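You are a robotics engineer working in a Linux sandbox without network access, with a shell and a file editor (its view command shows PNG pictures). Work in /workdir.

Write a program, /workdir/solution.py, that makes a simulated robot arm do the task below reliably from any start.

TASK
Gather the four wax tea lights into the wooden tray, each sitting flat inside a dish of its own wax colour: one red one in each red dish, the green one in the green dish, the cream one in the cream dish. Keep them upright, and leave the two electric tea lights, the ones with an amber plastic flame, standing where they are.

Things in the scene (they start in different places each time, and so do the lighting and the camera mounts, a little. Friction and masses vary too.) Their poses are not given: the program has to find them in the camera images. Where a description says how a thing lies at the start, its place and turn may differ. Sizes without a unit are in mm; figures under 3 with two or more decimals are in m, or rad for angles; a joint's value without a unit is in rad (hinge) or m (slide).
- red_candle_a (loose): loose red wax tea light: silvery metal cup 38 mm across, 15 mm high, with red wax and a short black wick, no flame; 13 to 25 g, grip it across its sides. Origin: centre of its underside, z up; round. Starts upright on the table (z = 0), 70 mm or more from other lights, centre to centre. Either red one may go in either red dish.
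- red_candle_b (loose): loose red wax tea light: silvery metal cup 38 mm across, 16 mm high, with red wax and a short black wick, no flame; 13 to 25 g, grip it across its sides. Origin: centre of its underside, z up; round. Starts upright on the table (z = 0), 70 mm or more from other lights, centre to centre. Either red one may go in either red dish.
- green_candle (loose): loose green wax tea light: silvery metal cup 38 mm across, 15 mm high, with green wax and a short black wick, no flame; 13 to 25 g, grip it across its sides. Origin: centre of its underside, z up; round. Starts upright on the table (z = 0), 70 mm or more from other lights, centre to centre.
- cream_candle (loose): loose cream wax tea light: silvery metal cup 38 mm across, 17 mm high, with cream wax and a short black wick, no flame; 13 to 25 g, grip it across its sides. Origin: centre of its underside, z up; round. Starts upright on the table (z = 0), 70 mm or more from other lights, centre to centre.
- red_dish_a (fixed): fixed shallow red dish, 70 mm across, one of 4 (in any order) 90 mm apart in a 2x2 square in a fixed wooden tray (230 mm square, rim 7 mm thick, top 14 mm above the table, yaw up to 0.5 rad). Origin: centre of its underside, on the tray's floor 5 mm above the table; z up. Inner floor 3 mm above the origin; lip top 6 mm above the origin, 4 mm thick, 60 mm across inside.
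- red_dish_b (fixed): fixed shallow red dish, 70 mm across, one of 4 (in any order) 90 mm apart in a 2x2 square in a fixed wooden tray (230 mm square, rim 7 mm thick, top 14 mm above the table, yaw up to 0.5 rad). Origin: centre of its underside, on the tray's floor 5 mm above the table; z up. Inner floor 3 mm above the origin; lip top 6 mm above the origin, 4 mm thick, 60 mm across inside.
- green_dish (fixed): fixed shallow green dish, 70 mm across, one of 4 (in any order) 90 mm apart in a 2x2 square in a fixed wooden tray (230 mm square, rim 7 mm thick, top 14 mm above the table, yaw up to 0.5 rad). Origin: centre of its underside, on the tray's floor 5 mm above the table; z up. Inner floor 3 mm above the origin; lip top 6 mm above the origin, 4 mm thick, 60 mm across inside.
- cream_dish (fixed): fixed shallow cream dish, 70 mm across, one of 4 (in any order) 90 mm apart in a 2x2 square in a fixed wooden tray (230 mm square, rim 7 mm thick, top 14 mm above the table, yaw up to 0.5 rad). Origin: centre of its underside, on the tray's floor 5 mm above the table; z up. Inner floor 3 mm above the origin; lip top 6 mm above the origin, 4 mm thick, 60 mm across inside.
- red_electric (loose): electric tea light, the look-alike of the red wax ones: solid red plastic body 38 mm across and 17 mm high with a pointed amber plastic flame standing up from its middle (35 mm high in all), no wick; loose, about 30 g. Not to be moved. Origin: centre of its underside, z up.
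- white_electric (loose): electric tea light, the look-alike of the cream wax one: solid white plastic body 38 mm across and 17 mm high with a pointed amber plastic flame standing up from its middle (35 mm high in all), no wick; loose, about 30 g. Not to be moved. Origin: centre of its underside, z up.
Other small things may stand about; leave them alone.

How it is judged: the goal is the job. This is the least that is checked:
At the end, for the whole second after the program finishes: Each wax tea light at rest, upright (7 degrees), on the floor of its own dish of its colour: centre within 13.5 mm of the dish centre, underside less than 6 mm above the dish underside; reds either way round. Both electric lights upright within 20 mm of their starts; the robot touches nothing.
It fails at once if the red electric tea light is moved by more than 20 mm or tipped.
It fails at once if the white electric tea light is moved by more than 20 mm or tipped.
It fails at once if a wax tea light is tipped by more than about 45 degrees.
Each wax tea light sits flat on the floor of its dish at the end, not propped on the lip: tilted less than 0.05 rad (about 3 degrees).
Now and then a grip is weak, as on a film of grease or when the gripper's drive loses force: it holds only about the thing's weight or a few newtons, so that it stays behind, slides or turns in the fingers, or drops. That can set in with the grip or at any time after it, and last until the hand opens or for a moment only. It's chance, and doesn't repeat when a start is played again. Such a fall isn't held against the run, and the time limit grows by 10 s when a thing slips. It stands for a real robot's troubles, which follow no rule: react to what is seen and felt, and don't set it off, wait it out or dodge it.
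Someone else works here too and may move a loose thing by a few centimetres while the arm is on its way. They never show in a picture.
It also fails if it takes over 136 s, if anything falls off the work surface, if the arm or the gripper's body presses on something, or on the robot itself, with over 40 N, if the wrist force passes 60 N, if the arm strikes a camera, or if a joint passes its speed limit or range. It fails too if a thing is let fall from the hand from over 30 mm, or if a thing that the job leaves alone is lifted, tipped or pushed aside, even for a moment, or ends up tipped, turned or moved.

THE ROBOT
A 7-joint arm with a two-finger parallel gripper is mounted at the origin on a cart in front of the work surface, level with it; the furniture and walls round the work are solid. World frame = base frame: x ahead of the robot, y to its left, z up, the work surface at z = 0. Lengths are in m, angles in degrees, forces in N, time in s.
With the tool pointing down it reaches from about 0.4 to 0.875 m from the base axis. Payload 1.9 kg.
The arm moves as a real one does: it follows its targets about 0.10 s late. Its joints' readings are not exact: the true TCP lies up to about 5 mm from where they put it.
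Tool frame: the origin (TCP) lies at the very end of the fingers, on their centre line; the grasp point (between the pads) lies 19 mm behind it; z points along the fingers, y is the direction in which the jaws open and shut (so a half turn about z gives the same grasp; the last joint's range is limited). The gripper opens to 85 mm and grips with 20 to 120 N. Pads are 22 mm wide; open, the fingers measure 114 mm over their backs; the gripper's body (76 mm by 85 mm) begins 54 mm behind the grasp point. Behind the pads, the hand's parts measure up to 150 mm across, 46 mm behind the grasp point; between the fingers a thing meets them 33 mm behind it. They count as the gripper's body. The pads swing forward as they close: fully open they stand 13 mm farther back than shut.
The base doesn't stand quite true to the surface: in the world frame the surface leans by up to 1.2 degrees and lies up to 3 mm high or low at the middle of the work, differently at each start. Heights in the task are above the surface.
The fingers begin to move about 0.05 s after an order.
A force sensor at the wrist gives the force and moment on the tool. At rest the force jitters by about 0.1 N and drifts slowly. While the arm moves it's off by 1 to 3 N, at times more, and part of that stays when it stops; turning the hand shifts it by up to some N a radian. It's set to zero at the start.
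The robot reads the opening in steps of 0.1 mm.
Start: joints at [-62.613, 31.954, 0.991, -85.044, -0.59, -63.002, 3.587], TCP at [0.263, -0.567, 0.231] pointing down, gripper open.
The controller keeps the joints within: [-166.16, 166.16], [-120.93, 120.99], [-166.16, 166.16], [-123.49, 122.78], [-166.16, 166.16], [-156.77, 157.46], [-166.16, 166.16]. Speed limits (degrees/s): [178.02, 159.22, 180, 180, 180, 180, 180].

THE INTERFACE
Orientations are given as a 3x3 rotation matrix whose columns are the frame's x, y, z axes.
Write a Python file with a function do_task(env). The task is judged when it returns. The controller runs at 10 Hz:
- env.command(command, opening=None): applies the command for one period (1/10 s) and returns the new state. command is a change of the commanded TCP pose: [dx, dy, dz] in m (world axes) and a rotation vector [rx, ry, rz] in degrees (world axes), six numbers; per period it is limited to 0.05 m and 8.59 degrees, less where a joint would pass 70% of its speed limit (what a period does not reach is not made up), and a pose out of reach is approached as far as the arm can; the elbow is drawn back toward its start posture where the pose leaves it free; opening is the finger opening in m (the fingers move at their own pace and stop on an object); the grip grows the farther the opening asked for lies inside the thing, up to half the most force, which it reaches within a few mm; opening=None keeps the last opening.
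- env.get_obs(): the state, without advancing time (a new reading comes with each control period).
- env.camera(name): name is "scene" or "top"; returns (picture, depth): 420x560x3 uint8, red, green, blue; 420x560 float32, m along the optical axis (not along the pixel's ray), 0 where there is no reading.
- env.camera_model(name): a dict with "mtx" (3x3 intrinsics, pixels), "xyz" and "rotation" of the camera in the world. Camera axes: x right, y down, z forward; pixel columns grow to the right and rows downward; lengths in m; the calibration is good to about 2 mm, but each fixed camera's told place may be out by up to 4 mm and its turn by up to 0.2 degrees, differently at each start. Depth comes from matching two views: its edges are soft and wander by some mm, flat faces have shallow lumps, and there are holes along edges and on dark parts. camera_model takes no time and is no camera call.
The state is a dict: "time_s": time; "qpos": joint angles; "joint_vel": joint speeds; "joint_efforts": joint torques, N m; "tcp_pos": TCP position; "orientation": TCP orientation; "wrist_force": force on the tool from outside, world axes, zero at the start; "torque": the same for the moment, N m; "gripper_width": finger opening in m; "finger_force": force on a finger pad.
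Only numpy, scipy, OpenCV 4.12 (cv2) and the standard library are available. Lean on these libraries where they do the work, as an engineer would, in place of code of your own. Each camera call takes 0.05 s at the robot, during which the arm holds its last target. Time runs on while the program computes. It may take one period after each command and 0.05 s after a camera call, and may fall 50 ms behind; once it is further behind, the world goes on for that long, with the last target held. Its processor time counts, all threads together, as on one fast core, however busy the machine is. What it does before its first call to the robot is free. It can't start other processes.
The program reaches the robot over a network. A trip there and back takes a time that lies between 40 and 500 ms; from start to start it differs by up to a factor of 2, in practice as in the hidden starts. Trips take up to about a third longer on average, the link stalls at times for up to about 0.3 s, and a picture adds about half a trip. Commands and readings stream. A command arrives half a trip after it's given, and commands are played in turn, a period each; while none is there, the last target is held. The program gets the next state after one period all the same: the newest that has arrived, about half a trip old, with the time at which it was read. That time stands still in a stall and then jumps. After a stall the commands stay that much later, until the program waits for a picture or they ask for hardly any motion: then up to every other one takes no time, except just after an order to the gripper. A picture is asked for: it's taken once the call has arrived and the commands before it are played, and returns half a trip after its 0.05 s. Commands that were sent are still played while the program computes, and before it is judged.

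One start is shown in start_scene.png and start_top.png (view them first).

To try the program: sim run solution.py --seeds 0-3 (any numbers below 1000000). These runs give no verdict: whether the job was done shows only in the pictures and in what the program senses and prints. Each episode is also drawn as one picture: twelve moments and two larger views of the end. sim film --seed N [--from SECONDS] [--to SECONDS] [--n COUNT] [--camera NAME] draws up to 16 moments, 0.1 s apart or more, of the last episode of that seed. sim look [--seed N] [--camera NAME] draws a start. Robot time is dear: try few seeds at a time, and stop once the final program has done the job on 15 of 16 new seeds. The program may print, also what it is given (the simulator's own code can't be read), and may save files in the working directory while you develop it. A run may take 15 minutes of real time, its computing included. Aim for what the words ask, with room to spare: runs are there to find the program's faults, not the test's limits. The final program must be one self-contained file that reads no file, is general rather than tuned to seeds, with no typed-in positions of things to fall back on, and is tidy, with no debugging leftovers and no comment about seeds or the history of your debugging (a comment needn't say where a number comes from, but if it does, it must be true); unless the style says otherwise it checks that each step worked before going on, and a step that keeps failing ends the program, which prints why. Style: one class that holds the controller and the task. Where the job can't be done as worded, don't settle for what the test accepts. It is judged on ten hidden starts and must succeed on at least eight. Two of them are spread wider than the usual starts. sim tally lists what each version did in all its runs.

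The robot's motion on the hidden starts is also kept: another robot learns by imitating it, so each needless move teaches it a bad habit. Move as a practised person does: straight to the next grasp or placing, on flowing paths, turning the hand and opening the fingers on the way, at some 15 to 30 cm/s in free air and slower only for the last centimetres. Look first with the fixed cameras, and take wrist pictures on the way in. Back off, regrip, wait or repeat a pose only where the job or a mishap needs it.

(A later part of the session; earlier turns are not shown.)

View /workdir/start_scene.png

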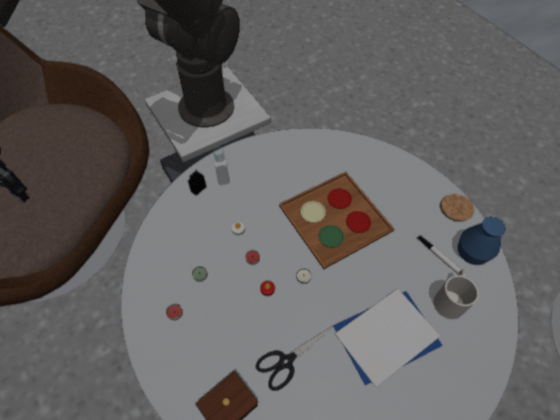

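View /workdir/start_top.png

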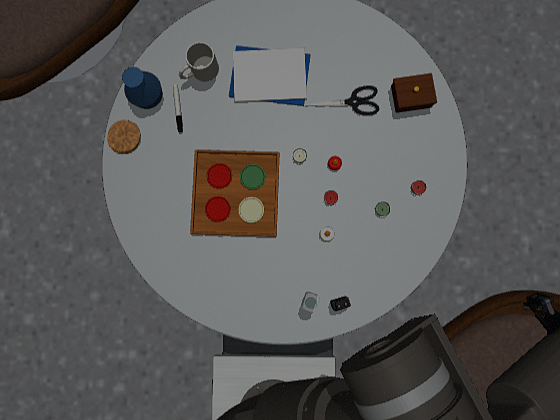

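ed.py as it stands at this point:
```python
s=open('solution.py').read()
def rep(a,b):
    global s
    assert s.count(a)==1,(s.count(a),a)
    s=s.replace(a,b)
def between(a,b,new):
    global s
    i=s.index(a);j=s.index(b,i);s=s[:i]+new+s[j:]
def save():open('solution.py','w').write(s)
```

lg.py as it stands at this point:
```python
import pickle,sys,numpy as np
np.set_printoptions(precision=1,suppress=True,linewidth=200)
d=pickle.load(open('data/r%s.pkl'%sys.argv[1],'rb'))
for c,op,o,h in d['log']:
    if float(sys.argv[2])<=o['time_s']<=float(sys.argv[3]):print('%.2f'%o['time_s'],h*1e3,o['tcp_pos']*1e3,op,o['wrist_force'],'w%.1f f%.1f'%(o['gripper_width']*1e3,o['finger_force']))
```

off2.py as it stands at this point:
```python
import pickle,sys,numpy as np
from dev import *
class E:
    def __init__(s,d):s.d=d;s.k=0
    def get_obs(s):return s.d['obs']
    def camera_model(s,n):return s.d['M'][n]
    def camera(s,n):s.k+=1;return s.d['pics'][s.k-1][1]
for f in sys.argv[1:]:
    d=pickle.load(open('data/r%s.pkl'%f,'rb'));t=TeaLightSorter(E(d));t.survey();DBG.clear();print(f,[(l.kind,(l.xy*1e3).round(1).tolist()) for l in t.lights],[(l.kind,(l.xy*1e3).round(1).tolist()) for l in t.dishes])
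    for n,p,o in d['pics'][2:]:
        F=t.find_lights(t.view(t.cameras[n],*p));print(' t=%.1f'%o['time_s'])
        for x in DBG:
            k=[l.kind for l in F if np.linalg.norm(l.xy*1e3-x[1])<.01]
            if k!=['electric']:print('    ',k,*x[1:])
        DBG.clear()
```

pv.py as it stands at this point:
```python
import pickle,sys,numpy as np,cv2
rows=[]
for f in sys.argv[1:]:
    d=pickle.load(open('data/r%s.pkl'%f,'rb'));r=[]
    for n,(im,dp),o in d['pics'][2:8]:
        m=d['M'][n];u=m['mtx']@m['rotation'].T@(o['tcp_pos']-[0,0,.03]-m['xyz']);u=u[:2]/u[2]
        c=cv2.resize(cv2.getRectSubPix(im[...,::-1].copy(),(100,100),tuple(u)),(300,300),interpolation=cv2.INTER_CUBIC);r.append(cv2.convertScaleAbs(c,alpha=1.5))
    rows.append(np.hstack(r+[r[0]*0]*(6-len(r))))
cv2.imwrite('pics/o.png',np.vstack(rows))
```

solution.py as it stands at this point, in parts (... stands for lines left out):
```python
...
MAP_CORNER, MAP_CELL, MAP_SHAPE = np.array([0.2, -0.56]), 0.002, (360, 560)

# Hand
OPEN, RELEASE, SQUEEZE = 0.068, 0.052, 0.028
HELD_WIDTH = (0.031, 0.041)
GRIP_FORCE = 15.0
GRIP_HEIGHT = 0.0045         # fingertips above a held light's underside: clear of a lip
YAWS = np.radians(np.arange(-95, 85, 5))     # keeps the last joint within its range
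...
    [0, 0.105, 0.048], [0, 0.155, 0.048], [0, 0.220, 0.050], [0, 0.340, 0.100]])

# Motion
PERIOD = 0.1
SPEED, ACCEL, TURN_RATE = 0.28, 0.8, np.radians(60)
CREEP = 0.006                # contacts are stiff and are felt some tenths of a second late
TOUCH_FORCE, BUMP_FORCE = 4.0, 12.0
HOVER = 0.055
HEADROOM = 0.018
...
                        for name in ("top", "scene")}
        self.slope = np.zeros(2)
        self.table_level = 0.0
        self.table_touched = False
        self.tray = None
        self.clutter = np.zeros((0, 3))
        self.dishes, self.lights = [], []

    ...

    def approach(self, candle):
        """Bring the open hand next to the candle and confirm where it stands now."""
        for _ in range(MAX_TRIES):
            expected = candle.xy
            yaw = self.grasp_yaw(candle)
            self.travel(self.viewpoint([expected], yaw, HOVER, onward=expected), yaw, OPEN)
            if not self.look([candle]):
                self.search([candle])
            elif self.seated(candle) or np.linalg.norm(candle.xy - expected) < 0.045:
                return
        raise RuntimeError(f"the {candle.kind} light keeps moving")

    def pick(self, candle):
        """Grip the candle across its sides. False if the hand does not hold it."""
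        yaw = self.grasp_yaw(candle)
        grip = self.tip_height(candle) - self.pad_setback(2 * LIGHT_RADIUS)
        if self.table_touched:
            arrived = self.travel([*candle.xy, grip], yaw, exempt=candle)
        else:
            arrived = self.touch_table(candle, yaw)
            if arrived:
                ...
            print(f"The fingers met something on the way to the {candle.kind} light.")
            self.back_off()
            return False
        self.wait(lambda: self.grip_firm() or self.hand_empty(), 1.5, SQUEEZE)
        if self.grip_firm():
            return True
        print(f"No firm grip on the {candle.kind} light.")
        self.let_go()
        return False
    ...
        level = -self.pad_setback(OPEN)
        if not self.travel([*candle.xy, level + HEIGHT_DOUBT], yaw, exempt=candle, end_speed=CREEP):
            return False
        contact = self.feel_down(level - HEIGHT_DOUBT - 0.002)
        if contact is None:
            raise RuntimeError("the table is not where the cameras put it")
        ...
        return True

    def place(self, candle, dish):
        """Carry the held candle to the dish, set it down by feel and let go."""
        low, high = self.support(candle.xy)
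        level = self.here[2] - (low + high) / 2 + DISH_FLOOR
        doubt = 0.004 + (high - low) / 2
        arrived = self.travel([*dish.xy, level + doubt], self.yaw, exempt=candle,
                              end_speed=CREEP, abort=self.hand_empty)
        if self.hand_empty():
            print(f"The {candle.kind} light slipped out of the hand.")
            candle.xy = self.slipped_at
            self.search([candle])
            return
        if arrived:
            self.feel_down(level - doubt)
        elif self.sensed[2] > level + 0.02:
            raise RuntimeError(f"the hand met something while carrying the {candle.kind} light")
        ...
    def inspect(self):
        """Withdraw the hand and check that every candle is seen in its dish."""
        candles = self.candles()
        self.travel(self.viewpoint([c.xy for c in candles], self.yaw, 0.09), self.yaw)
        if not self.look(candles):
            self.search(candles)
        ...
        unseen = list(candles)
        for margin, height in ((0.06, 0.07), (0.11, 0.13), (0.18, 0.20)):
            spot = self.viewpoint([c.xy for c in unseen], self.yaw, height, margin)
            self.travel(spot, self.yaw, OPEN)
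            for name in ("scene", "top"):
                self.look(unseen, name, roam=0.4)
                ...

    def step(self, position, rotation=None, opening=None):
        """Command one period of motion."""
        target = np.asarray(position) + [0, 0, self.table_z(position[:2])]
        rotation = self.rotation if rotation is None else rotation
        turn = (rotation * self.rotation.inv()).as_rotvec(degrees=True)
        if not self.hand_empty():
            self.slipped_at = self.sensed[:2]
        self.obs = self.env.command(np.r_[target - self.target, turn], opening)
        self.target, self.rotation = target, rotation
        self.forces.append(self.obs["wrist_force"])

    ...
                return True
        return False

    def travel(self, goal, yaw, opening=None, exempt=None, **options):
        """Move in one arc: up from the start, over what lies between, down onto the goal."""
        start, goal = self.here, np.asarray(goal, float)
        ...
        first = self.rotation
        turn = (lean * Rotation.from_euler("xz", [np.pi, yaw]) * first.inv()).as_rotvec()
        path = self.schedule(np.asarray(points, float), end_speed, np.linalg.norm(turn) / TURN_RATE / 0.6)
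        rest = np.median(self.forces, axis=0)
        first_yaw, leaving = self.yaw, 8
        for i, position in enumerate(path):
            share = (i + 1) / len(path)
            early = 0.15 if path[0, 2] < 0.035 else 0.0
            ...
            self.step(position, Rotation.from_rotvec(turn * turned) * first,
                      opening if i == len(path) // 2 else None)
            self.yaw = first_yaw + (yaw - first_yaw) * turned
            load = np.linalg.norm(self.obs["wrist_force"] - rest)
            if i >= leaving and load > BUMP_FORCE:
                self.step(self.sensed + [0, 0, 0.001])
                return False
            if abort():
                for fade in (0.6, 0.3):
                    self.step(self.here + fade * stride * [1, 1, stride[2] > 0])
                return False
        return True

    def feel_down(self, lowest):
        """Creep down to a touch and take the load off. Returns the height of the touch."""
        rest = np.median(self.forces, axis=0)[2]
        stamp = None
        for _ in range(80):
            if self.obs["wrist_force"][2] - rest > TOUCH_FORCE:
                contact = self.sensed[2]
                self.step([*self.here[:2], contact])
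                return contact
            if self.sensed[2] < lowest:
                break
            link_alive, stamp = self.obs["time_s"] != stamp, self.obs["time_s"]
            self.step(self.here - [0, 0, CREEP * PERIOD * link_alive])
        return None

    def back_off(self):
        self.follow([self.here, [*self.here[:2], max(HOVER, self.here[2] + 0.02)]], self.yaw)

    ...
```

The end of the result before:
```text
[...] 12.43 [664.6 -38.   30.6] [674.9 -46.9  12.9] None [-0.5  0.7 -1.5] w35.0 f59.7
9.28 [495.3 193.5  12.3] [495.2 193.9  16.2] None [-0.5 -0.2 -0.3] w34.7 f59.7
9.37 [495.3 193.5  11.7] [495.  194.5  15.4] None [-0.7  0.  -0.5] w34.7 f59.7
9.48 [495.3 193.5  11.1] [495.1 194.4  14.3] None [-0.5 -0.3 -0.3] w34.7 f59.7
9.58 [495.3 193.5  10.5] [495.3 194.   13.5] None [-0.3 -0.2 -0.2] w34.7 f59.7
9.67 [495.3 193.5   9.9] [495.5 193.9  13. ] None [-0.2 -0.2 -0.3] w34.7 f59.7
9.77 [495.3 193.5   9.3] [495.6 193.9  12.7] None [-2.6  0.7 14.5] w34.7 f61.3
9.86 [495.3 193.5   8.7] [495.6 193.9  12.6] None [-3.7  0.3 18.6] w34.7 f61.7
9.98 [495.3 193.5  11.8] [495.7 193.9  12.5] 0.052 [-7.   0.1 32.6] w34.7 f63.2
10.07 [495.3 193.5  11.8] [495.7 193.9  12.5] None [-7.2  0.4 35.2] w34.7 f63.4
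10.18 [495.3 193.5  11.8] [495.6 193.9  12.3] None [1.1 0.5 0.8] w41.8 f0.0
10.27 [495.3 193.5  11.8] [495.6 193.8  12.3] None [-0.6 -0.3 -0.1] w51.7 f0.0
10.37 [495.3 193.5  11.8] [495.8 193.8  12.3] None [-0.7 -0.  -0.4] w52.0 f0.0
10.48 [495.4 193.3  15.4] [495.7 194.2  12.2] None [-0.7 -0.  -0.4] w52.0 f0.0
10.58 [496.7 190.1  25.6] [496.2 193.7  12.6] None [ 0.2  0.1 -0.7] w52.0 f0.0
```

```bash
cd /workdir; python3 - <<'E'
from ed import *
rep("OPEN, RELEASE, SQUEEZE = 0.068, 0.052, 0.028","OPEN, RELEASE, PINCH, SQUEEZE = 0.068, 0.052, 0.0355, 0.028")
rep("GRIP_FORCE = 15.0","GRIP_FORCE = 12.0")
rep("CREEP = 0.006                # contacts are stiff and are felt some tenths of a second late",
"CREEP = 0.005                # contacts are stiff and are felt some tenths of a second late,\nCREEP_LEAD = 0.002           # so the command stays this close to the reported position")
rep("TOUCH_FORCE, BUMP_FORCE = 4.0, 12.0","TOUCH_FORCE, BUMP_FORCE = 3.5, 14.0")
between("        for _ in range(MAX_TRIES):\n            expected","    def pick",'''        yaw = self.grasp_yaw(candle)
        self.transit(self.viewpoint([candle.xy], yaw, HOVER, onward=candle.xy), yaw, OPEN)
        if not self.look([candle]):
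            self.search([candle])

''')
between("        self.wait(lambda: self.grip_firm()",'        print(f"No firm','''        if self.wait(self.grip_firm, 1.2, PINCH):
            return True
''')
between("        doubt = 0.004 + (high","        if self.hand_empty():",'''        doubt = (high - low) / 2
        self.step(self.here + [0, 0, 0.002], opening=SQUEEZE)
        arrived = self.travel([*dish.xy, level + doubt + 0.002], self.yaw, exempt=candle,
                              end_speed=CREEP, abort=self.hand_empty)
''')
rep("self.feel_down(level - doubt)","self.feel_down(level - doubt - 0.0005)")
rep("set it down by feel and let go","lower it to the floor and let go")
rep("self.travel(self.viewpoint([c.xy for c in candles]","self.transit(self.viewpoint([c.xy for c in candles]")
rep("self.travel(spot, self.yaw, OPEN)","self.transit(spot, self.yaw, OPEN)")
rep("""    def travel(self, goal""",'''    def transit(self, goal, yaw, opening=None):
        """Travel through free air, where nothing may be touched."""
        if not self.travel(goal, yaw, opening):
            raise RuntimeError("the hand met something in free air")

    def travel(self, goal''')
rep('''        target = np.asarray(position) + [0, 0, self.table_z(position[:2])]
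''','''        shift = np.asarray(position) + [0, 0, self.table_z(position[:2])] - self.target
        shift *= min(1.0, MAX_STEP / (np.linalg.norm(shift) + 1e-12))
''')
rep("np.r_[target - self.target, turn]","np.r_[shift, turn]")
rep("self.target, self.rotation = target, rotation","self.target, self.rotation = self.target + shift, rotation")
rep("PERIOD = 0.1\n","PERIOD, MAX_STEP = 0.1, 0.035\n")
rep("        self.table_touched = False\n","        self.table_touched = False\n        self.last_held_at = None\n")
s=None
import ed; ed.s=ed.s.replace("self.slipped_at","self.last_held_at")
between("        rest = np.median(self.forces, axis=0)\n        first_yaw","        for i, position",'''        first_yaw, came_free = self.yaw, False
''')
between('            load = np.linalg.norm(self.obs["wrist_force"] - rest)',"            if abort():",'''            pressing = np.linalg.norm(self.obs["wrist_force"]) > BUMP_FORCE
            came_free |= not pressing and (i >= 6 or path[0, 2] > 0.035)
            if pressing and came_free:
                self.step(self.sensed + [0, 0, 0.001])
                return False
''')
between("    def feel_down","    def back_off",'''    def feel_down(self, lowest):
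        """Creep down to a touch and take the load off. Returns its height, or None without one."""
        rest = np.median(self.forces, axis=0)[2]
        while self.here[2] > lowest + 1e-6:
            close = self.sensed[2] - self.here[2] < CREEP_LEAD
            stride = CREEP * PERIOD * (1.0 if close else 0.3)
            self.step([*self.here[:2], max(self.here[2] - stride, lowest)])
            if self.obs["wrist_force"][2] - rest > TOUCH_FORCE:
                contact = self.sensed[2]
                self.step([*self.here[:2], contact + 0.0005])
                return contact
        return None

''')
rep("level - HEIGHT_DOUBT - 0.002","level - HEIGHT_DOUBT - 0.004")
save()
E
python3 mkdev.py; sim film --seed 3 --from 1.5 --to 2.2 --n 8 --camera top;  sim run dev.py --seeds 0-3
```

```text
picture: /workdir/pics/part_0_3.png
seed 0: ran (32.21 s, 0.28 s of it while the program computed)
  peaks (forces smoothed over 0.04 s; joint_speed as a share of its limit): {'wrist_N': 28.68, 'joint_speed': 0.22}
  printed:
    2.8 look True cream at [-20. -10.  55.] yaw -10 unseen [] moved []
    5.3 feel_down -0.7
    6.1 pick True w36.1 f30.8 lvl 6.4 err [ 0.3 -0.5  1.1]
    9.4 feel_down None
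    11.1 look True green at [-10.  10.  55.] yaw -35 unseen ['cream'] moved []
    12.3 pick True w36.1 f29.7 lvl 6.4 err [ 3.5 -0.4  1.6]
    14.9 feel_down None
    17.5 look True red at [-10.  10.  55.] yaw -29 unseen ['electric'] moved []
    18.7 pick True w36.0 f22.7 lvl 6.4 err [0.2 0.3 0.5]
    21.5 feel_down None
    24.4 look True red at [-10.  10.  55.] yaw -20 unseen ['electric'] moved []
    25.6 pick True w36.0 f26.1 lvl 6.4 err [ 0.3 -1.1  0.9]
    28.8 feel_down None
    30.8 look True red at [50.5 48.6 90. ] yaw -20 unseen [] moved [('red', [4.6, -2.6]), ('green', [-1.2, 3.1])]
    All four wax tea lights sit in their dishes.
    file 374300 shift [-5.2  2.7]
    final [('red', [1.6, -1.8]), ('green', [-1.2, 3.1]), ('cream', [-0.9, 2.1]), ('red', [4.6, -2.6])]
seed 1: ran (32.13 s, 0.28 s of it while the program computed)
  peaks (forces smoothed over 0.04 s; joint_speed as a share of its limit): {'wrist_N': 26.66, 'joint_speed': 0.21}
  printed:
    2.5 look True green at [ 0.  0. 55.] yaw -10 unseen [] moved []
    5.6 feel_down -4.4
    6.4 pick True w36.1 f30.9 lvl 2.6 err [ 0.4 -0.6  1.1]
    10.0 feel_down None
    12.1 look True red at [ 0.  0. 55.] yaw -20 unseen [] moved [('green', [4.3, -1.1])]
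    13.2 pick True w36.1 f27.5 lvl 2.6 err [-0.  -0.8  0.2]
    15.7 feel_down None
    17.8 look True cream at [-10.  10.  55.] yaw -29 unseen ['green'] moved []
    19.0 pick True w36.0 f24.4 lvl 2.6 err [ 2.  -0.3  1.3]
    22.1 feel_down None
    24.8 look True red at [-20.  10.  55.] yaw -20 unseen ['green'] moved []
    25.9 pick True w36.7 f12.9 lvl 2.6 err [0.6 0.4 0.7]
    29.2 feel_down None
    30.7 look True red at [-42.6  84.7  90. ] yaw -20 unseen [] moved [('red', [4.0, -4.0]), ('red', [5.0, -2.0])]
    All four wax tea lights sit in their dishes.
    file 398295 shift [ 3.5 -3.2]
    final [('cream', [-0.5, -1.7]), ('green', [4.7, -1.7]), ('red', [5.0, -2.0]), ('red', [4.0, -4.0])]
seed 2: ran (36.32 s, 0.28 s of it while the program computed)
  peaks (forces smoothed over 0.04 s; joint_speed as a share of its limit): {'wrist_N': 33.35, 'joint_speed': 0.47}; upsets: ['red_candle_a was moved 19 mm at 2.8 s']
  printed:
    3.4 look True red at [-20.   0.  55.] yaw -29 unseen ['electric'] moved [('red', [16.6, -8.1])]
    7.1 feel_down -3.1
    8.0 pick True w36.0 f27.0 lvl 4.0 err [ 0.4 -0.4  0.9]
    10.9 feel_down 14.0
    13.0 look True green at [ 0.  0. 55.] yaw -29 unseen [] moved []
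    14.1 pick True w36.1 f30.7 lvl 4.0 err [-0.1 -0.1  0.8]
    16.8 feel_down None
    19.8 look True cream at [-20. -10.  55.] yaw 25 unseen [] moved []
    21.1 pick True w36.0 f24.9 lvl 4.0 err [ 0.5 -0.5  1.2]
    24.4 feel_down None
    27.4 look True red at [-20.  20.  55.] yaw -20 unseen ['red'] moved []
    28.7 pick True w36.1 f30.1 lvl 4.0 err [ 2.3 -0.8  0.7]
    32.1 feel_down None
    33.9 look False red at [-83.4  39.4  90. ] yaw -20 unseen ['red'] moved []
    34.9 look True red at [-113.4   39.4   70. ] yaw -20 unseen [] moved []
    All four wax tea lights sit in their dishes.
    file 355795 shift [-1.6  0.4]
    final [('red', [1.3, 1.1]), ('green', [1.9, -1.4]), ('red', [0.8, -1.4]), ('cream', [0.5, 0.8])]
seed 3: ran (37.37 s, 0.29 s of it while the program computed)
  peaks (forces smoothed over 0.04 s; joint_speed as a share of its limit): {'wrist_N': 44.26, 'joint_speed': 0.21}; upsets: ['red_candle_a was moved 25 mm at 1.7 s']
  printed:
    2.9 look True red at [-17.5 -32.7  55. ] yaw -10 unseen ['green', 'electric', 'electric'] moved [('red', [-12.5, 22.7])]
    6.2 feel_down -5.1
    7.0 pick True w36.0 f25.1 lvl 2.0 err [ 0.3 -0.5  1. ]
    10.5 feel_down None
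    12.5 look True red at [-10.  10.  55.] yaw -29 unseen [] moved [('red', [9.8, -15.3]), ('electric', [2.1, 2.4])]
    13.8 pick True w36.1 f27.7 lvl 2.0 err [ 2.9 -0.2  1.4]
    15.9 feel_down 13.3
    17.5 look True red at [ 7.2 -5.5 55. ] yaw -55 unseen [] moved [('red', [-2.7, -3.2]), ('red', [-7.2, 5.5])]
    18.6 pick True w36.1 f26.4 lvl 2.0 err [-1.1  0.7 -0.5]
    20.2 feel_down None
    22.8 look True cream at [-20.  10.  55.] yaw -35 unseen ['green'] moved []
    24.0 pick True w36.0 f25.5 lvl 2.0 err [-0.5 -3.7  1.4]
    27.3 feel_down None
    30.4 look True green at [-10.  20.  55.] yaw -25 unseen ['electric'] moved [('cream', [-0.7, -4.3])]
    31.6 pick True w36.0 f27.0 lvl 2.0 err [-0.5 -2.2  1.3]
    34.6 feel_down 15.3
    36.0 look True red at [-96.2  82.1  90. ] yaw -25 unseen [] moved [('green', [-1.9, -5.7])]
    All four wax tea lights sit in their dishes.
    file 349099 shift [ 1.6 -0.7]
    final [('green', [-1.9, -5.7]), ('red', [-2.1, -0.2]), ('cream', [-0.7, -4.4]), ('red', [-4.3, -3.9])]
seed 0 drawn, picture: /workdir/pics/film_22_0.png
seed 1 drawn, picture: /workdir/pics/film_22_1.png
seed 2 drawn, picture: /workdir/pics/film_22_2.png
seed 3 drawn, picture: /workdir/pics/film_22_3.png
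4 run
```

View /workdir/pics/film_22_3.png

View /workdir/pics/part_0_3.png

```bash
cd /workdir; python3 lg.py 349099 9.5 21; python3 lg.py 349099 33.8 35.3;  python3 lg.py 355795 10.2 11.5; python3 off2.py 349099 355795| cut -c1-330; python3 pv.py 349099 355795
```

View /workdir/pics/o.png

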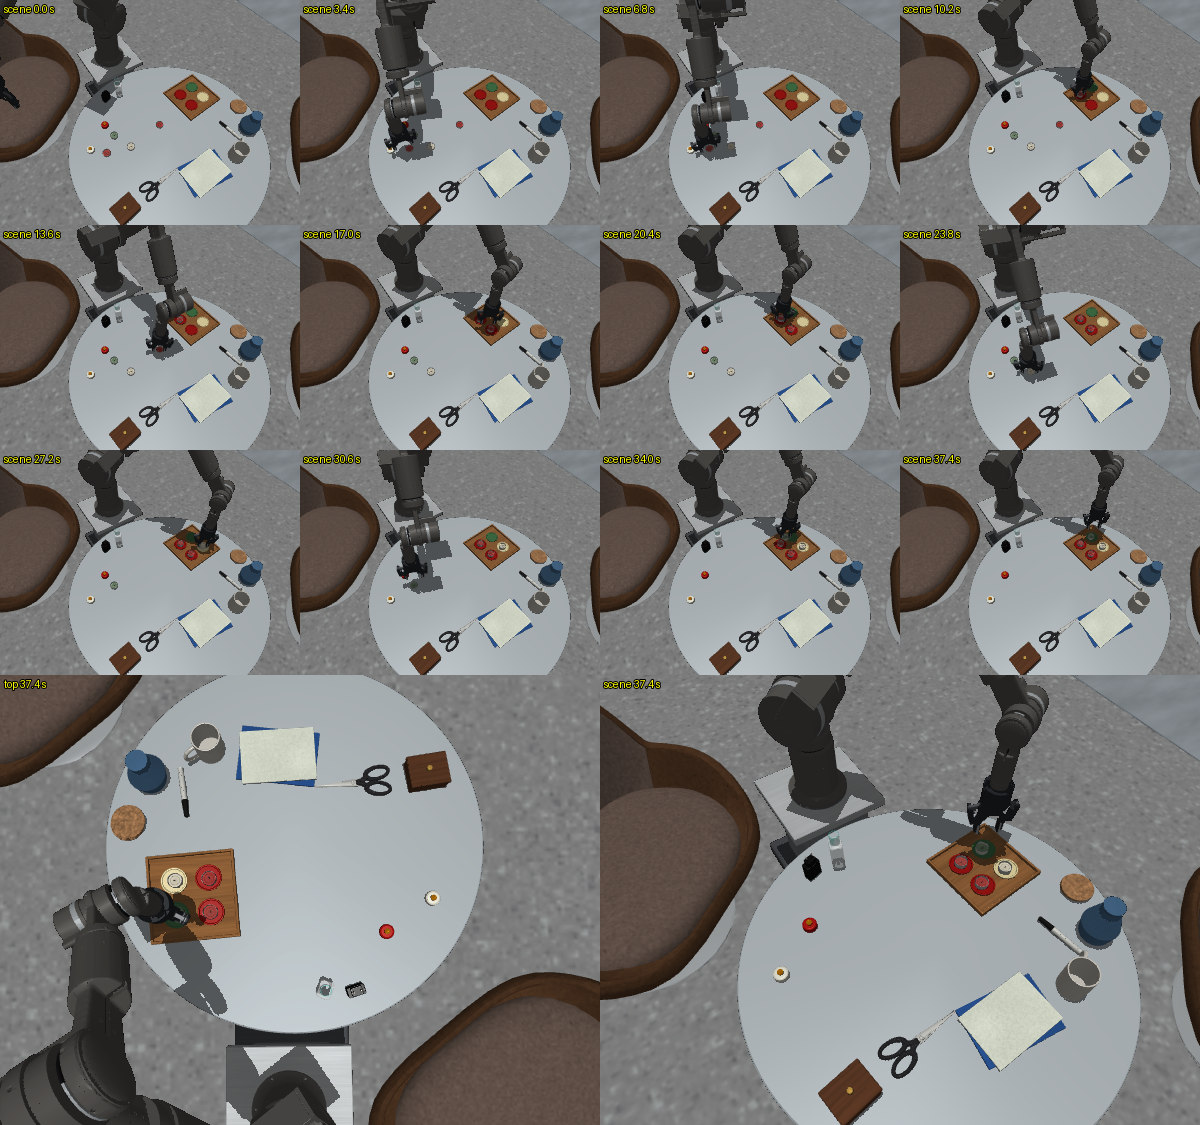

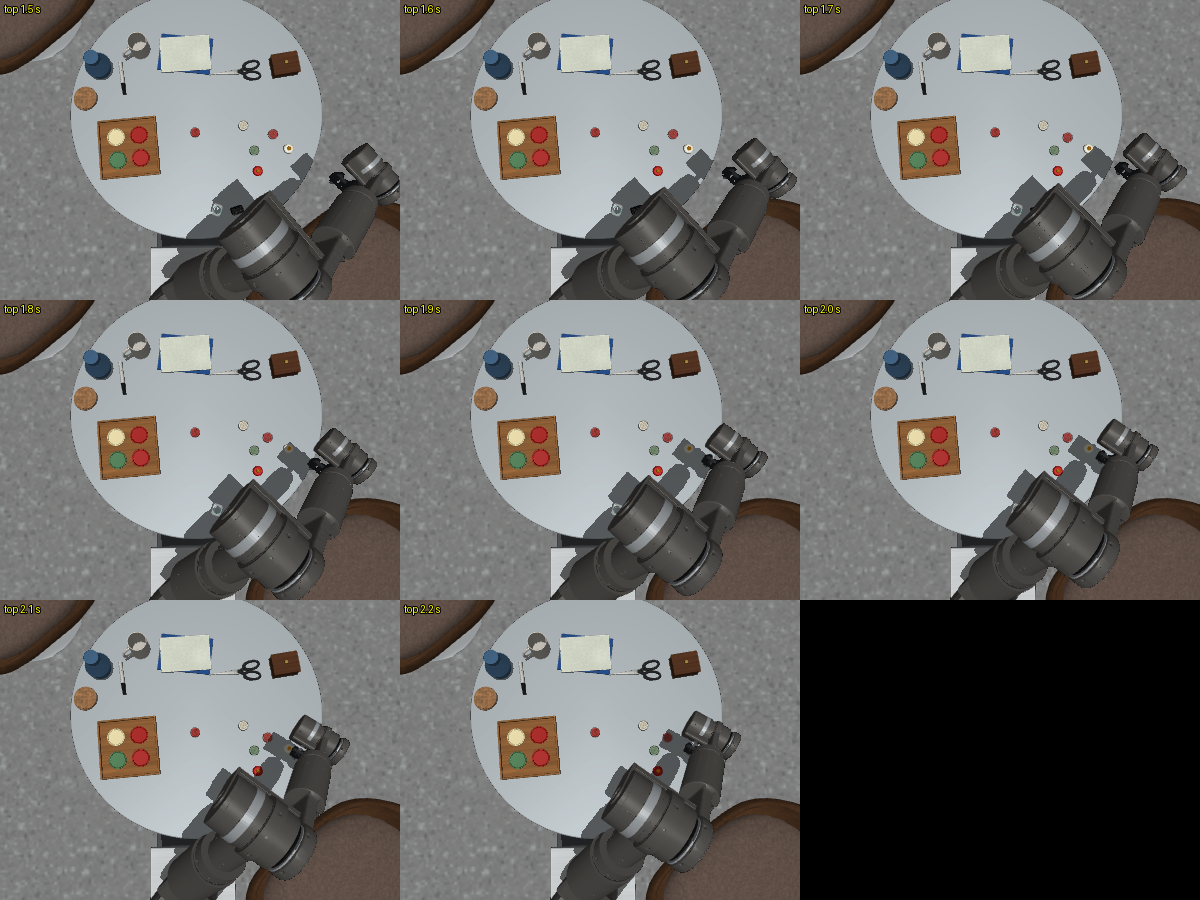

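```text
9.53 [495.3 193.3  16.2] [493.8 187.5  33.1] None [-0.5  0.5  0.6] w34.7 f59.8
9.63 [495.3 193.5  13.3] [494.1 190.9  23.4] None [-0.6  0.5 -0.4] w34.7 f59.8
9.73 [495.3 193.5  13.2] [494.  190.3  16.7] None [-0.1 -0.7 -0.7] w34.7 f59.8
9.82 [495.3 193.5  13. ] [494.4 190.3  15.1] None [-0.2 -0.5 -0.6] w34.7 f59.8
9.92 [495.3 193.5  12.9] [494.6 191.9  14.9] None [-0.2 -0.1 -0.2] w34.7 f59.8
10.03 [495.3 193.5  12.4] [494.5 193.6  14.7] None [-0.3  0.2 -0.3] w34.7 f59.8
10.12 [495.3 193.5  11.9] [494.5 194.4  14.5] None [-0.4  0.1 -0.5] w34.7 f59.8
10.22 [495.3 193.5  11.4] [494.9 194.6  14.4] None [-0.1 -0.2 -0.3] w34.7 f59.8
10.33 [495.3 193.5  11.2] [495.5 194.4  14.3] None [-0.3 -0.4 -0.4] w34.7 f59.8
10.43 [495.3 193.5  11.1] [495.7 194.3  14. ] None [-0.7 -0.2 -0.7] w34.7 f59.8
10.53 [495.3 193.5  10.9] [495.6 194.1  13.4] None [-0.7  0.  -0.4] w34.7 f59.8
10.62 [495.3 193.5  10.8] [495.8 193.8  13.1] 0.052 [-0.6  0.1  0.5] w34.7 f59.9
10.72 [495.3 193.5  10.8] [495.9 193.7  13.1] None [-1.2  0.3  4.3] w34.7 f60.3
10.82 [495.3 193.5  10.8] [496.  193.6  13. ] None [-0.5 -0.1 -0.3] w46.7 f0.0
10.93 [495.3 193.5  10.8] [496.4 193.7  13. ] None [-0.4 -0.1 -0.1] w52.0 f0.0
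11.02 [495.4 193.3  14.5] [496.4 193.7  13. ] None [-0.4 -0.  -0.2] w52.0 f0.0
11.08 [496.7 190.2  24.8] [496.5 193.6  13. ] None [-0.3  0.1 -0.4] w52.0 f0.0
11.23 [500.8 180.4  35.3] [494.4 191.4  17.5] None [-1.1 -0.2 -0.1] w52.0 f0.0
11.33 [508.5 162.2  42.9] [495.5 189.1  25.9] None [-0.6  0.9 -0.5] w52.0 f0.0
11.43 [518.7 138.   46.3] [498.6 179.8  35.5] None [-0.9  1.1  0.1] w52.0 f0.0
11.53 [529.2 113.3  47.8] [508.1 162.9  44.5] None [-1.2  1.3  0.6] w52.0 f0.0
11.63 [539.6  88.7  49.2] [518.5 139.6  48.6] 0.068 [-0.  -0.9  0.1] w52.0 f0.0
11.72 [550.   64.1  50.7] [528.8 116.3  51.4] None [-0.1  0.8 -0.9] w52.0 f0.0
11.82 [559.4  41.8  52. ] [540.4  90.7  54.9] None [-0.2  0.1 -1.1] w56.7 f0.0
11.92 [567.   23.6  53.1] [550.2  67.4  56.8] None [ 1.  -0.   0.6] w67.7 f0.0
12.03 [573.    9.5  53.9] [560.3  42.8  58.1] None [ 0.4 -0.9 -0.9] w68.0 f0.0
12.13 [577.3  -0.6  54.5] [568.5  22.7  59.1] None [ 1.  -0.2  0.5] w68.0 f0.0
12.23 [579.8  -6.7  54.9] [574.2   8.7  59.3] None [-0.2 -1.   0.4] w68.0 f0.0
12.63 [580.7  -8.7  55. ] [580.8  -9.5  57.8] None [-0.3  0.2 -0.5] w68.0 f0.0
12.75 [582.1 -10.1  52.7] [580.9  -9.5  57.8] None [-0.3 -0.1 -0.3] w68.0 f0.0
12.85 [585.4 -13.4  45.2] [581.3 -10.9  56.7] None [-0.5  0.3 -0.2] w68.0 f0.0
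12.96 [588.7 -16.7  31.7] [583.5 -15.   51.2] None [ 0.5 -0.2  0.6] w68.0 f0.0
13.05 [590.2 -18.2  19.4] [587.3 -16.9  40. ] None [ 0.3 -0.3  0.1] w68.0 f0.0
13.14 [590.6 -18.6  10.5] [588.5 -18.   26.3] None [ 0.3  0.1 -1. ] w68.0 f0.0
13.25 [590.7 -18.7   5.1] [589.3 -19.2  15.3] None [-0.7 -0.6 -0.7] w68.0 f0.0
13.35 [590.7 -18.7   3.3] [591.  -19.2   9.5] 0.0355 [-0.2 -0.4  0.1] w68.0 f0.0
13.45 [590.7 -18.7   3.3] [592.2 -19.    6.8] None [-0.1 -0.1 -0.4] w68.0 f0.0
13.55 [590.7 -18.7   3.3] [593.  -18.9   6.5] None [-0.2  0.  -0.5] w56.2 f0.0
13.66 [590.7 -18.7   3.3] [593.3 -18.9   6.4] None [ 0.   0.1 -0.3] w39.9 f0.0
13.76 [590.7 -18.7   3.3] [593.6 -18.9   6.4] None [-4.   1.9 18.8] w36.1 f27.7
13.86 [590.7 -18.7   3.3] [593.7 -19.    6.4] 0.028 [-5.3  2.2 23.2] w36.1 f28.0
13.96 [590.7 -18.7   5.3] [593.9 -19.1   6.3] None [-6.1  2.5 27.9] w36.1 f28.4
14.04 [590.7 -18.5   9.2] [594.2 -19.2   6.7] None [-3.9  1.  15.6] w34.7 f58.1
14.16 [590.6 -15.1  20.3] [594.9 -18.9   8.2] None [-0.1  0.2 -0.8] w34.6 f59.7
14.26 [590.2  -4.2  31. ] [592.  -18.6  14.9] None [-0.8 -0.6 -1.6] w34.6 f59.7
14.35 [589.6  15.7  37.9] [591.6 -12.7  26.3] None [ 0.4 -1.  -0.7] w34.6 f59.7
14.46 [588.7  42.8  40. ] [591.7   6.8  38.2] None [-0.   0.6  0.5] w34.6 f59.7
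14.55 [587.9  70.5  40. ] [590.4  29.2  42.9] None [-0.2 -0.5  0. ] w34.6 f59.7
14.65 [587.   98.2  40. ] [587.   56.7  43.5] None [ 0.4 -1.3  0.2] w34.6 f59.7
14.75 [586.1 125.9  40. ] [583.4  84.3  44.2] None [-0.7  1.5 -0.1] w34.6 f59.7
14.85 [585.3 152.2  39.7] [583.1 112.2  45.6] None [-1.1 -1.7  0.5] w34.6 f59.7
14.93 [584.6 173.6  37.2] [582.3 134.9  45.7] None [-1.2 -0.6  0.1] w34.6 f59.7
14.93 [584.1 189.5  31.5] [582.3 134.9  45.7] None [-1.2 -0.6  0.1] w34.6 f59.7
15.16 [583.8 198.4  23.3] [580.7 183.3  40.4] None [0.4 1.2 1.2] w34.6 f59.7
15.26 [583.7 200.8  16.2] [580.7 190.5  36.2] None [-0.7  0.6 -0.7] w34.6 f59.7
15.35 [583.7 201.   13.3] [581.3 192.3  33.4] None [-0.4 -0.4  0.1] w34.6 f59.7
15.45 [583.7 201.   13.2] [582.9 196.8  26.2] None [-0.5  0.3  0.1] w34.6 f59.7
15.55 [583.7 201.   13. ] [582.7 197.3  18.7] None [ 0.2  0.1 -1.3] w34.6 f59.7
15.65 [583.7 201.   12.9] [583.2 197.2  16.3] None [ 0.4 -0.1 -0.3] w34.6 f59.7
15.75 [583.7 201.   12.7] [583.3 199.3  16.1] None [ 0.  -1.1  5.3] w34.6 f60.3
15.86 [583.7 201.   12.2] [583.4 200.3  16. ] None [-0.7 -3.  13.4] w34.6 f61.1
15.96 [583.7 201.   13.8] [583.5 200.7  15.9] 0.052 [-1.2 -3.9 17.3] w34.6 f61.5
16.05 [583.7 201.   13.8] [583.7 201.2  15.9] None [-2.  -4.8 21.1] w34.6 f61.9
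16.15 [583.7 201.   13.8] [583.8 201.6  15.9] None [-1.3 -5.1 21.8] w34.6 f62.0
16.25 [583.7 201.   13.8] [583.3 203.3  15.6] None [0.1 0.  0.8] w44.2 f0.0
16.35 [583.7 201.   13.8] [583.4 203.7  15.4] None [-0.1 -0.2 -0.3] w52.0 f0.0
16.46 [583.5 200.9  17.3] [584.5 202.8  16.5] None [-0.5 -0.3 -0.1] w52.0 f0.0
16.56 [580.7 200.1  27.2] [585.8 202.3  17.7] None [-0.2 -0.2 -0.4] w52.0 f0.0
16.65 [571.3 197.4  38.2] [586.8 202.2  19.2] None [-0.7 -0.2 -0.4] w52.0 f0.0
16.76 [554.2 192.5  46.8] [584.9 201.4  24.4] 0.068 [ 0.3 -0.4 -0.9] w52.0 f0.0
16.84 [536.8 187.4  51.1] [580.2 199.7  32.3] None [ 1.3  1.4 -1.4] w52.0 f0.0
16.96 [522.9 183.4  53. ] [566.5 194.2  45.2] None [0.9 1.  0.9] w52.0 f0.0
17.03 [513.  180.5  54.1] [553.3 189.9  51.5] None [-0.   0.1  1.5] w59.1 f0.0
17.16 [507.1 178.8  54.8] [533.1 184.4  56.8] None [ 0.2  0.8 -1.6] w68.0 f0.0
17.65 [505.1 178.2  55. ] [506.  177.5  58.4] None [ 0.3 -0.2 -0.5] w68.0 f0.0
17.75 [503.8 179.2  52.1] [506.3 177.9  58.4] None [1.  0.1 0.1] w68.0 f0.0
17.84 [500.9 181.4  42.9] [505.9 177.6  57.4] None [-0.3  0.5  0.4] w68.0 f0.0
17.95 [498.7 183.1  29.6] [504.4 177.1  50.5] None [-0.4 -0.4  0.4] w68.0 f0.0
18.05 [498.  183.6  19.8] [501.  180.3  37.3] None [-0.4 -0.3 -0.3] w68.0 f0.0
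18.14 [497.9 183.7  13.8] [497.6 183.5  24.9] None [ 0.2 -1.3 -0.7] w68.0 f0.0
18.25 [497.8 183.7  11.8] [495.9 185.5  15.7] 0.0355 [ 0.5  0.3 -0.8] w68.0 f0.0
18.32 [497.8 183.7  11.8] [496.  185.6  13.3] None [ 0.4  0.2 -0. ] w68.0 f0.0
18.45 [497.8 183.7  11.8] [496.6 185.   12.6] None [ 0.2 -0.1 -0.2] w52.4 f0.0
18.55 [497.8 183.7  11.8] [496.5 184.6  12.2] None [-0.1 -0.2  0.9] w37.4 f1.5
18.65 [497.8 183.7  11.8] [496.8 184.4  12.3] None [-5.6  2.2 25.5] w36.1 f26.4
18.73 [497.8 183.7  11.8] [497.  184.3  12.3] 0.028 [-4.7  1.3 22.3] w36.1 f26.0
18.85 [497.8 183.7  13.8] [497.2 184.3  12.4] None [-3.8  2.1 28.4] w35.6 f38.6
18.95 [497.8 183.8  17.5] [497.  184.2  12.9] None [ 0.2  0.1 -0.6] w34.6 f59.5
19.05 [497.7 184.3  28. ] [497.6 183.8  15.3] None [ 0.6  0.1 -1. ] w34.6 f59.6
19.15 [497.3 185.9  36.9] [495.9 183.4  22.9] None [ 0.3  0.1 -1.4] w34.6 f59.6
19.25 [496.4 189.1  39.9] [495.2 184.   33.6] None [-0.  -0.9  0.8] w34.6 f59.6
19.35 [495.7 192.1  34.5] [494.2 186.9  40.2] None [-0.6 -0.4  0.7] w34.6 f59.6
19.44 [495.3 193.3  23.6] [493.1 189.4  40.2] None [-0.6 -0.   0.7] w34.6 f59.6
19.54 [495.3 193.5  16.5] [495.  190.4  33.8] None [1.3 0.1 0. ] w34.6 f59.6
19.65 [495.3 193.5  13.8] [495.5 190.3  22.4] None [ 0.6  0.  -0.2] w34.6 f59.6
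19.74 [495.3 193.5  13.7] [494.6 192.8  16.2] None [ 0.1  0.1 -0.6] w34.6 f59.6
19.85 [495.3 193.5  13.5] [494.6 194.9  14.9] None [ 0.3 -0.1 -0.4] w34.6 f59.6
19.93 [495.3 193.5  13. ] [495.  195.   14.8] None [-0.1  0.1 -0.2] w34.6 f59.6
20.04 [495.3 193.5  12.5] [495.9 194.6  14.6] None [-0.2  0.1 -0.3] w34.6 f59.6
20.13 [495.3 193.5  12. ] [496.5 194.3  14.5] None [-0.1 -0.  -0.5] w34.6 f59.6
20.24 [495.3 193.5  11.5] [497.2 194.3  14.3] None [-0.3 -0.1 -0.5] w34.6 f59.6
20.33 [495.3 193.5  11.3] [497.7 194.3  14.2] 0.052 [-0.5  0.  -0.4] w34.6 f59.6
20.45 [495.3 193.5  11.3] [497.  193.9  13.7] None [-0.5 -0.3 -0.5] w35.2 f41.9
20.54 [495.3 193.5  11.3] [496.1 193.4  13.3] None [ 0.1 -0.1 -0.2] w47.8 f0.0
20.64 [495.3 193.5  11.3] [495.7 193.3  13. ] None [-0.1  0.  -0.3] w52.0 f0.0
20.74 [495.4 193.3  15.3] [495.4 193.2  12.8] None [-0.5 -0.2 -0.3] w52.0 f0.0
20.85 [496.4 189.3  26.2] [496.1 193.1  14.2] None [ 0.6  0.1 -0.8] w52.0 f0.0
20.95 [499.4 177.4  36.4] [495.2 191.   21.8] None [ 0.2  0.7 -0.2] w52.0 f0.0
33.89 [489.7 238.5  42.4] [491.6 200.   49.3] None [-0.8  0.1 -1.1] w34.7 f59.8
33.99 [488.5 258.7  38.9] [490.  226.3  49.2] None [ 0.4 -0.4 -0.4] w34.7 f59.6
34.10 [487.7 273.1  31.9] [488.6 251.2  47.3] None [ 0.6  0.  -0.3] w37.0 f7.4
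34.20 [487.3 280.3  23. ] [487.9 267.7  42.3] None [ 0.7 -0.1  0.3] w36.0 f21.3
34.29 [487.2 282.1  16.1] [486.7 274.8  33.8] None [ 0.1  0.2 -0.3] w34.3 f59.7
34.39 [487.2 282.3  13.3] [486.8 278.1  23.3] None [-0.5 -0.4 -0.8] w34.3 f59.7
34.50 [487.2 282.3  13.2] [485.6 280.6  16.5] None [-3.1 -6.7 37.1] w34.3 f63.7
34.59 [487.2 282.3  13. ] [486.  280.7  16.4] None [-7.8 -3.6 40.4] w34.3 f64.0
34.70 [487.2 282.3  15.8] [486.1 280.9  16.4] 0.052 [-5.5 -7.1 42.8] w34.3 f64.2
34.79 [487.2 282.3  15.8] [486.2 281.1  16.5] None [-3.4 -6.2 32.7] w34.3 f63.1
34.89 [487.2 282.3  15.8] [485.3 283.   16. ] None [0.2 0.4 0.1] w46.4 f0.0
34.99 [487.2 282.3  15.8] [485.2 283.9  15.8] None [ 0.1 -0.1 -0.3] w52.0 f0.0
35.10 [487.2 282.3  18.9] [486.1 283.5  16.1] None [-0.1 -0.1 -0.1] w52.0 f0.0
35.19 [487.1 282.2  28.2] [487.6 283.4  18.2] None [-0.5 -0.3 -0.8] w52.0 f0.0
35.29 [486.7 281.8  43.6] [487.9 282.9  24.4] None [-0.3  0.2 -0.2] w52.0 f0.0
10.22 [497.4 133.9  13.3] [501.7 122.5  45.6] None [-0.4  0.1  0.7] w37.4 f1.8
10.28 [497.4 133.9  13.2] [500.9 128.2  41.6] None [ 0.2 -0.   0.1] w34.9 f53.8
10.43 [497.4 133.9  13. ] [499.3 133.   26.8] None [-0.2 -0.  -0.7] w34.5 f59.7
10.51 [497.4 133.9  12.9] [499.  132.5  21.9] None [-0.  -0.2 -0.7] w34.5 f59.7
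10.62 [497.4 133.9  12.7] [498.9 132.3  20.6] None [ 0.3 -0.  -0.2] w34.5 f59.7
10.73 [497.4 133.9  12.6] [497.8 132.4  20.2] None [ 0.2 -0.2  1.6] w34.5 f59.9
10.80 [497.4 133.9  12.4] [497.7 133.3  20. ] None [ 0.  -1.1  6. ] w34.5 f60.3
10.93 [497.4 133.9  11.9] [497.6 133.8  19.9] None [-0.2 -2.2 10.2] w34.5 f60.8
10.98 [497.4 133.9  14.5] [497.7 133.8  19.9] 0.052 [-0.5 -1.8 10.3] w34.5 f60.8
11.12 [497.4 133.9  14.5] [497.8 133.9  19.9] None [-1.2 -0.9 11. ] w34.5 f60.9
11.20 [497.4 133.9  14.5] [497.8 133.9  19.9] None [-0.8 -0.7 10.9] w34.5 f60.8
11.32 [497.4 133.9  14.5] [497.7 134.1  19.8] None [-0.1 -0.6  0.2] w48.9 f0.0
11.39 [497.4 133.9  14.5] [497.6 134.8  19.7] None [-0.2 -0.4  0. ] w52.0 f0.0
349099 [('red', [590.7, -18.7]), ('red', [579.6, -321.2]), ('green', [516.9, -246.3]), ('cream', [615.3, -206.8]), ('electric', [520.8, -379.7]), ('electric', [438.0, -259.5])] [('green', [487.2, 282.3]), ('cream', [576.4, 290.4]), ('red', [495.3, 193.5]), ('red', [583.7, 201.0])]
 t=2.9
     ['red'] [ 567.1 -298.5] [ 3.2 -0.2] [0.4 0.2 0.2] q0.68 st7.7 am0.010 pk7.8 rg0.281 gb0.016
     ['red'] [590.9 -17.8] [-4.3  1. ] [0.9 0.4 0.4] q0.73 st8.4 am0.002 pk9.3 rg0.296 gb0.014
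     ['cream'] [ 615.2 -205.2] [0.5 1.3] [1.1 1.1 1. ] q0.78 st7.8 am0.002 pk9.2 rg0.017 gb0.029
 t=12.5
     [] [ 290.2 -156.4] [0. 0.] [0.1 0.1 0.1] q0.15 st4.7 am0.084 pk39.4 rg0.033 gb-0.035
     [] [487.9 194.8] [0. 0.] [0.7 0.4 0.4] q0.39 st5.6 am0.060 pk5.3 rg0.183 gb0.015
     ['red'] [505.1 178.2] [-0.2  1.6] [0.8 0.4 0.4] q0.41 st5.5 am0.010 pk4.8 rg0.195 gb0.010
     ['green'] [ 517. -245.] [0.  0.8] [0.7 0.8 0.6] q0.71 st7.2 am0.004 pk8.0 rg-0.040 gb0.063
     ['red'] [590.9 -17.8] [-2.  -0.6] [0.4 0.2 0.2] q0.64 st7.0 am0.004 pk8.8 rg0.323 gb0.015
     ['cream'] [ 615.  -205.6] [1.  2.6] [1.1 1.1 1. ] q0.78 st8.1 am0.002 pk9.2 rg0.017 gb0.029
 t=17.5
     ['red'] [497.8 183.7] [0. 0.] [0.4 0.2 0.2] q0.30 st6.5 am0.009 pk7.6 rg0.272 gb0.016
     ['green'] [ 517. -245.] [-0.9  1. ] [0.7 0.8 0.6] q0.70 st7.6 am0.002 pk9.8 rg-0.041 gb0.064
     ['red'] [581.  197.8] [ 0.1 -0.1] [0.9 0.4 0.3] q0.43 st6.3 am0.005 pk7.8 rg0.301 gb0.014
     ['cream'] [ 615.  -205.5] [1.5 2.5] [1.1 1.1 1. ] q0.78 st6.8 am0.002 pk7.6 rg0.018 gb0.030
 t=22.8
     ['red'] [493.5 191.8] [-6.1  3.1] [0.8 0.4 0.4] q0.43 st6.2 am0.051 pk6.9 rg0.232 gb0.016
     ['red'] [579.3 197.1] [-0.2  1.3] [0.9 0.4 0.4] q0.46 st8.6 am0.001 pk8.7 rg0.304 gb0.013
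     ['cream'] [ 614.6 -205.4] [-0.3  2.1] [0.6 0.6 0.5] q0.58 st7.5 am0.004 pk8.8 rg0.019 gb0.032
 t=30.4
     ['red'] [493.1 192.7] [-0.8  1. ] [0.9 0.4 0.4] q0.42 st6.3 am0.001 pk7.0 rg0.260 gb0.017
     ['green'] [ 517.  -244.8] [0.1 1. ] [0.3 0.4 0.3] q0.64 st8.0 am0.002 pk9.2 rg-0.044 gb0.066
     ['cream'] [575.7 286. ] [1.3 2. ] [1.1 1.  0.9] q0.63 st8.5 am0.020 pk10.3 rg0.018 gb0.030
     ['red'] [579.3 197.1] [1.5 2. ] [0.9 0.4 0.4] q0.46 st7.3 am0.005 pk7.9 rg0.306 gb0.014
     [] [894.  288.8] [0. 0.] [1. 1. 1.] q0.27 st4.4 am0.008 pk4.4 rg-0.000 gb0.005
 t=36.0
     ['green'] [485.3 276.6] [0. 0.] [0.3 0.4 0.3] q0.35 st7.1 am0.003 pk6.3 rg-0.042 gb0.066
     ['red'] [493.2 193.3] [-2.8  2.3] [0.9 0.4 0.4] q0.45 st5.6 am0.001 pk6.9 rg0.260 gb0.015
     ['cream'] [575.6 286. ] [0.4 0.9] [1.1 1.  0.9] q0.61 st8.5 am0.017 pk9.9 rg0.020 gb0.027
     ['red'] [579.5 197.1] [1.2 2.4] [0.9 0.4 0.4] q0.46 st7.8 am0.003 pk8.7 rg0.310 gb0.012
355795 [('red', [554.5, -253.4]), ('red', [649.1, -200.4]), ('green', [468.5, -40.4]), ('cream', [444.1, -131.5]), ('electric', [508.9, -384.3]), ('electric', [411.6, -190.4])] [('green', [450.7, 252.1]), ('cream', [532.9, 217.3]), ('red', [414.9, 169.6]), ('red', [497.4, 133.9])]
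 t=3.4
     ['cream'] [ 444.2 -130.6] [-2.2 -1.1] [1.1 1.  1. ] q0.68 st8.3 am0.002 pk10.8 rg0.018 gb0.027
     ['green'] [468.6 -39.9] [-1.  -0.9] [0.7 0.8 0.6] q0.67 st7.7 am0.002 pk9.0 rg-0.040 gb0.061
     ['red'] [ 555. -252.] [ 0.1 -0.1] [0.5 0.2 0.2] q0.73 st9.2 am0.006 pk8.5 rg0.323 gb0.011
     ['red'] [ 665.8 -208.4] [-1.   0.8] [0.9 0.4 0.4] q0.75 st9.1 am0.004 pk9.6 rg0.264 gb0.015
     [] [891.6 289.8] [0. 0.] [0.9 0.9 0.8] q0.26 st6.8 am0.007 pk24.0 rg0.005 gb0.009
 t=13.0
     ['cream'] [ 443.7 -130.2] [-0.6 -1.8] [0.7 0.6 0.6] q0.60 st8.5 am0.002 pk12.2 rg0.022 gb0.031
     ['green'] [468.1 -39.8] [-2.9 -0.5] [0.7 0.8 0.6] q0.68 st7.4 am0.003 pk9.3 rg-0.040 gb0.063
     ['red'] [498.2 132.5] [0.3 0.4] [0.9 0.4 0.3] q0.47 st6.1 am0.002 pk9.6 rg0.307 gb0.015
     ['red'] [ 665.8 -208.5] [-1.2  0.9] [0.9 0.4 0.4] q0.75 st7.6 am0.004 pk8.2 rg0.263 gb0.016
 t=19.8
     ['cream'] [ 444.2 -130.5] [-1.7 -1.7] [1.1 1.  1. ] q0.66 st8.9 am0.003 pk12.1 rg0.018 gb0.029
     ['green'] [452.6 250.7] [ 1.7 -0.9] [0.7 0.7 0.6] q0.50 st7.2 am0.002 pk9.6 rg-0.039 gb0.063
     ['red'] [498.8 133.1] [-2.2  4.4] [0.8 0.4 0.4] q0.49 st4.9 am0.005 pk10.8 rg0.290 gb0.013
     ['red'] [ 665.8 -208.5] [-0.7  1.1] [0.9 0.4 0.4] q0.75 st8.7 am0.007 pk9.9 rg0.265 gb0.015
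 t=27.4
     ['green'] [452.3 250.5] [ 3.8 -3.8] [0.6 0.7 0.6] q0.49 st7.8 am0.003 pk7.2 rg-0.037 gb0.061
     ['cream'] [534.7 216.4] [-0.2 -0.3] [1.1 1.  0.9] q0.54 st9.0 am0.009 pk9.2 rg0.017 gb0.028
     ['red'] [ 666.1 -208.4] [ 0.1 -0.4] [0.5 0.2 0.2] q0.73 st8.3 am0.007 pk10.2 rg0.291 gb0.013
 t=33.9
     [] [410.1 178. ] [0. 0.] [0.8 0.4 0.4] q0.34 st7.0 am0.092 pk9.1 rg0.224 gb0.016
     ['green'] [452.  250.5] [ 4.4 -3.4] [0.6 0.7 0.6] q0.49 st7.2 am0.005 pk7.2 rg-0.039 gb0.063
     ['red'] [498.3 132.7] [-0.6  1.6] [0.9 0.4 0.3] q0.48 st6.5 am0.001 pk10.3 rg0.307 gb0.016
     ['cream'] [534.7 216.5] [-0.5 -0.9] [1.1 1.  0.9] q0.54 st8.3 am0.007 pk9.1 rg0.018 gb0.030
 t=34.9
     ['red'] [416.1 170.7] [-3.9  0.5] [0.7 0.4 0.4] q0.42 st5.3 am0.013 pk7.9 rg0.227 gb0.013
     ['green'] [452.6 250.7] [ 2.2 -1.8] [0.7 0.7 0.6] q0.49 st7.9 am0.004 pk8.7 rg-0.038 gb0.060
     ['red'] [498.1 132.5] [0.1 1. ] [0.9 0.4 0.3] q0.47 st6.4 am0.003 pk10.6 rg0.310 gb0.012
     ['cream'] [533.4 218.1] [ 1.9 -3.9] [1.1 1.  0.9] q0.54 st6.7 am0.002 pk8.4 rg0.018 gb0.027
```

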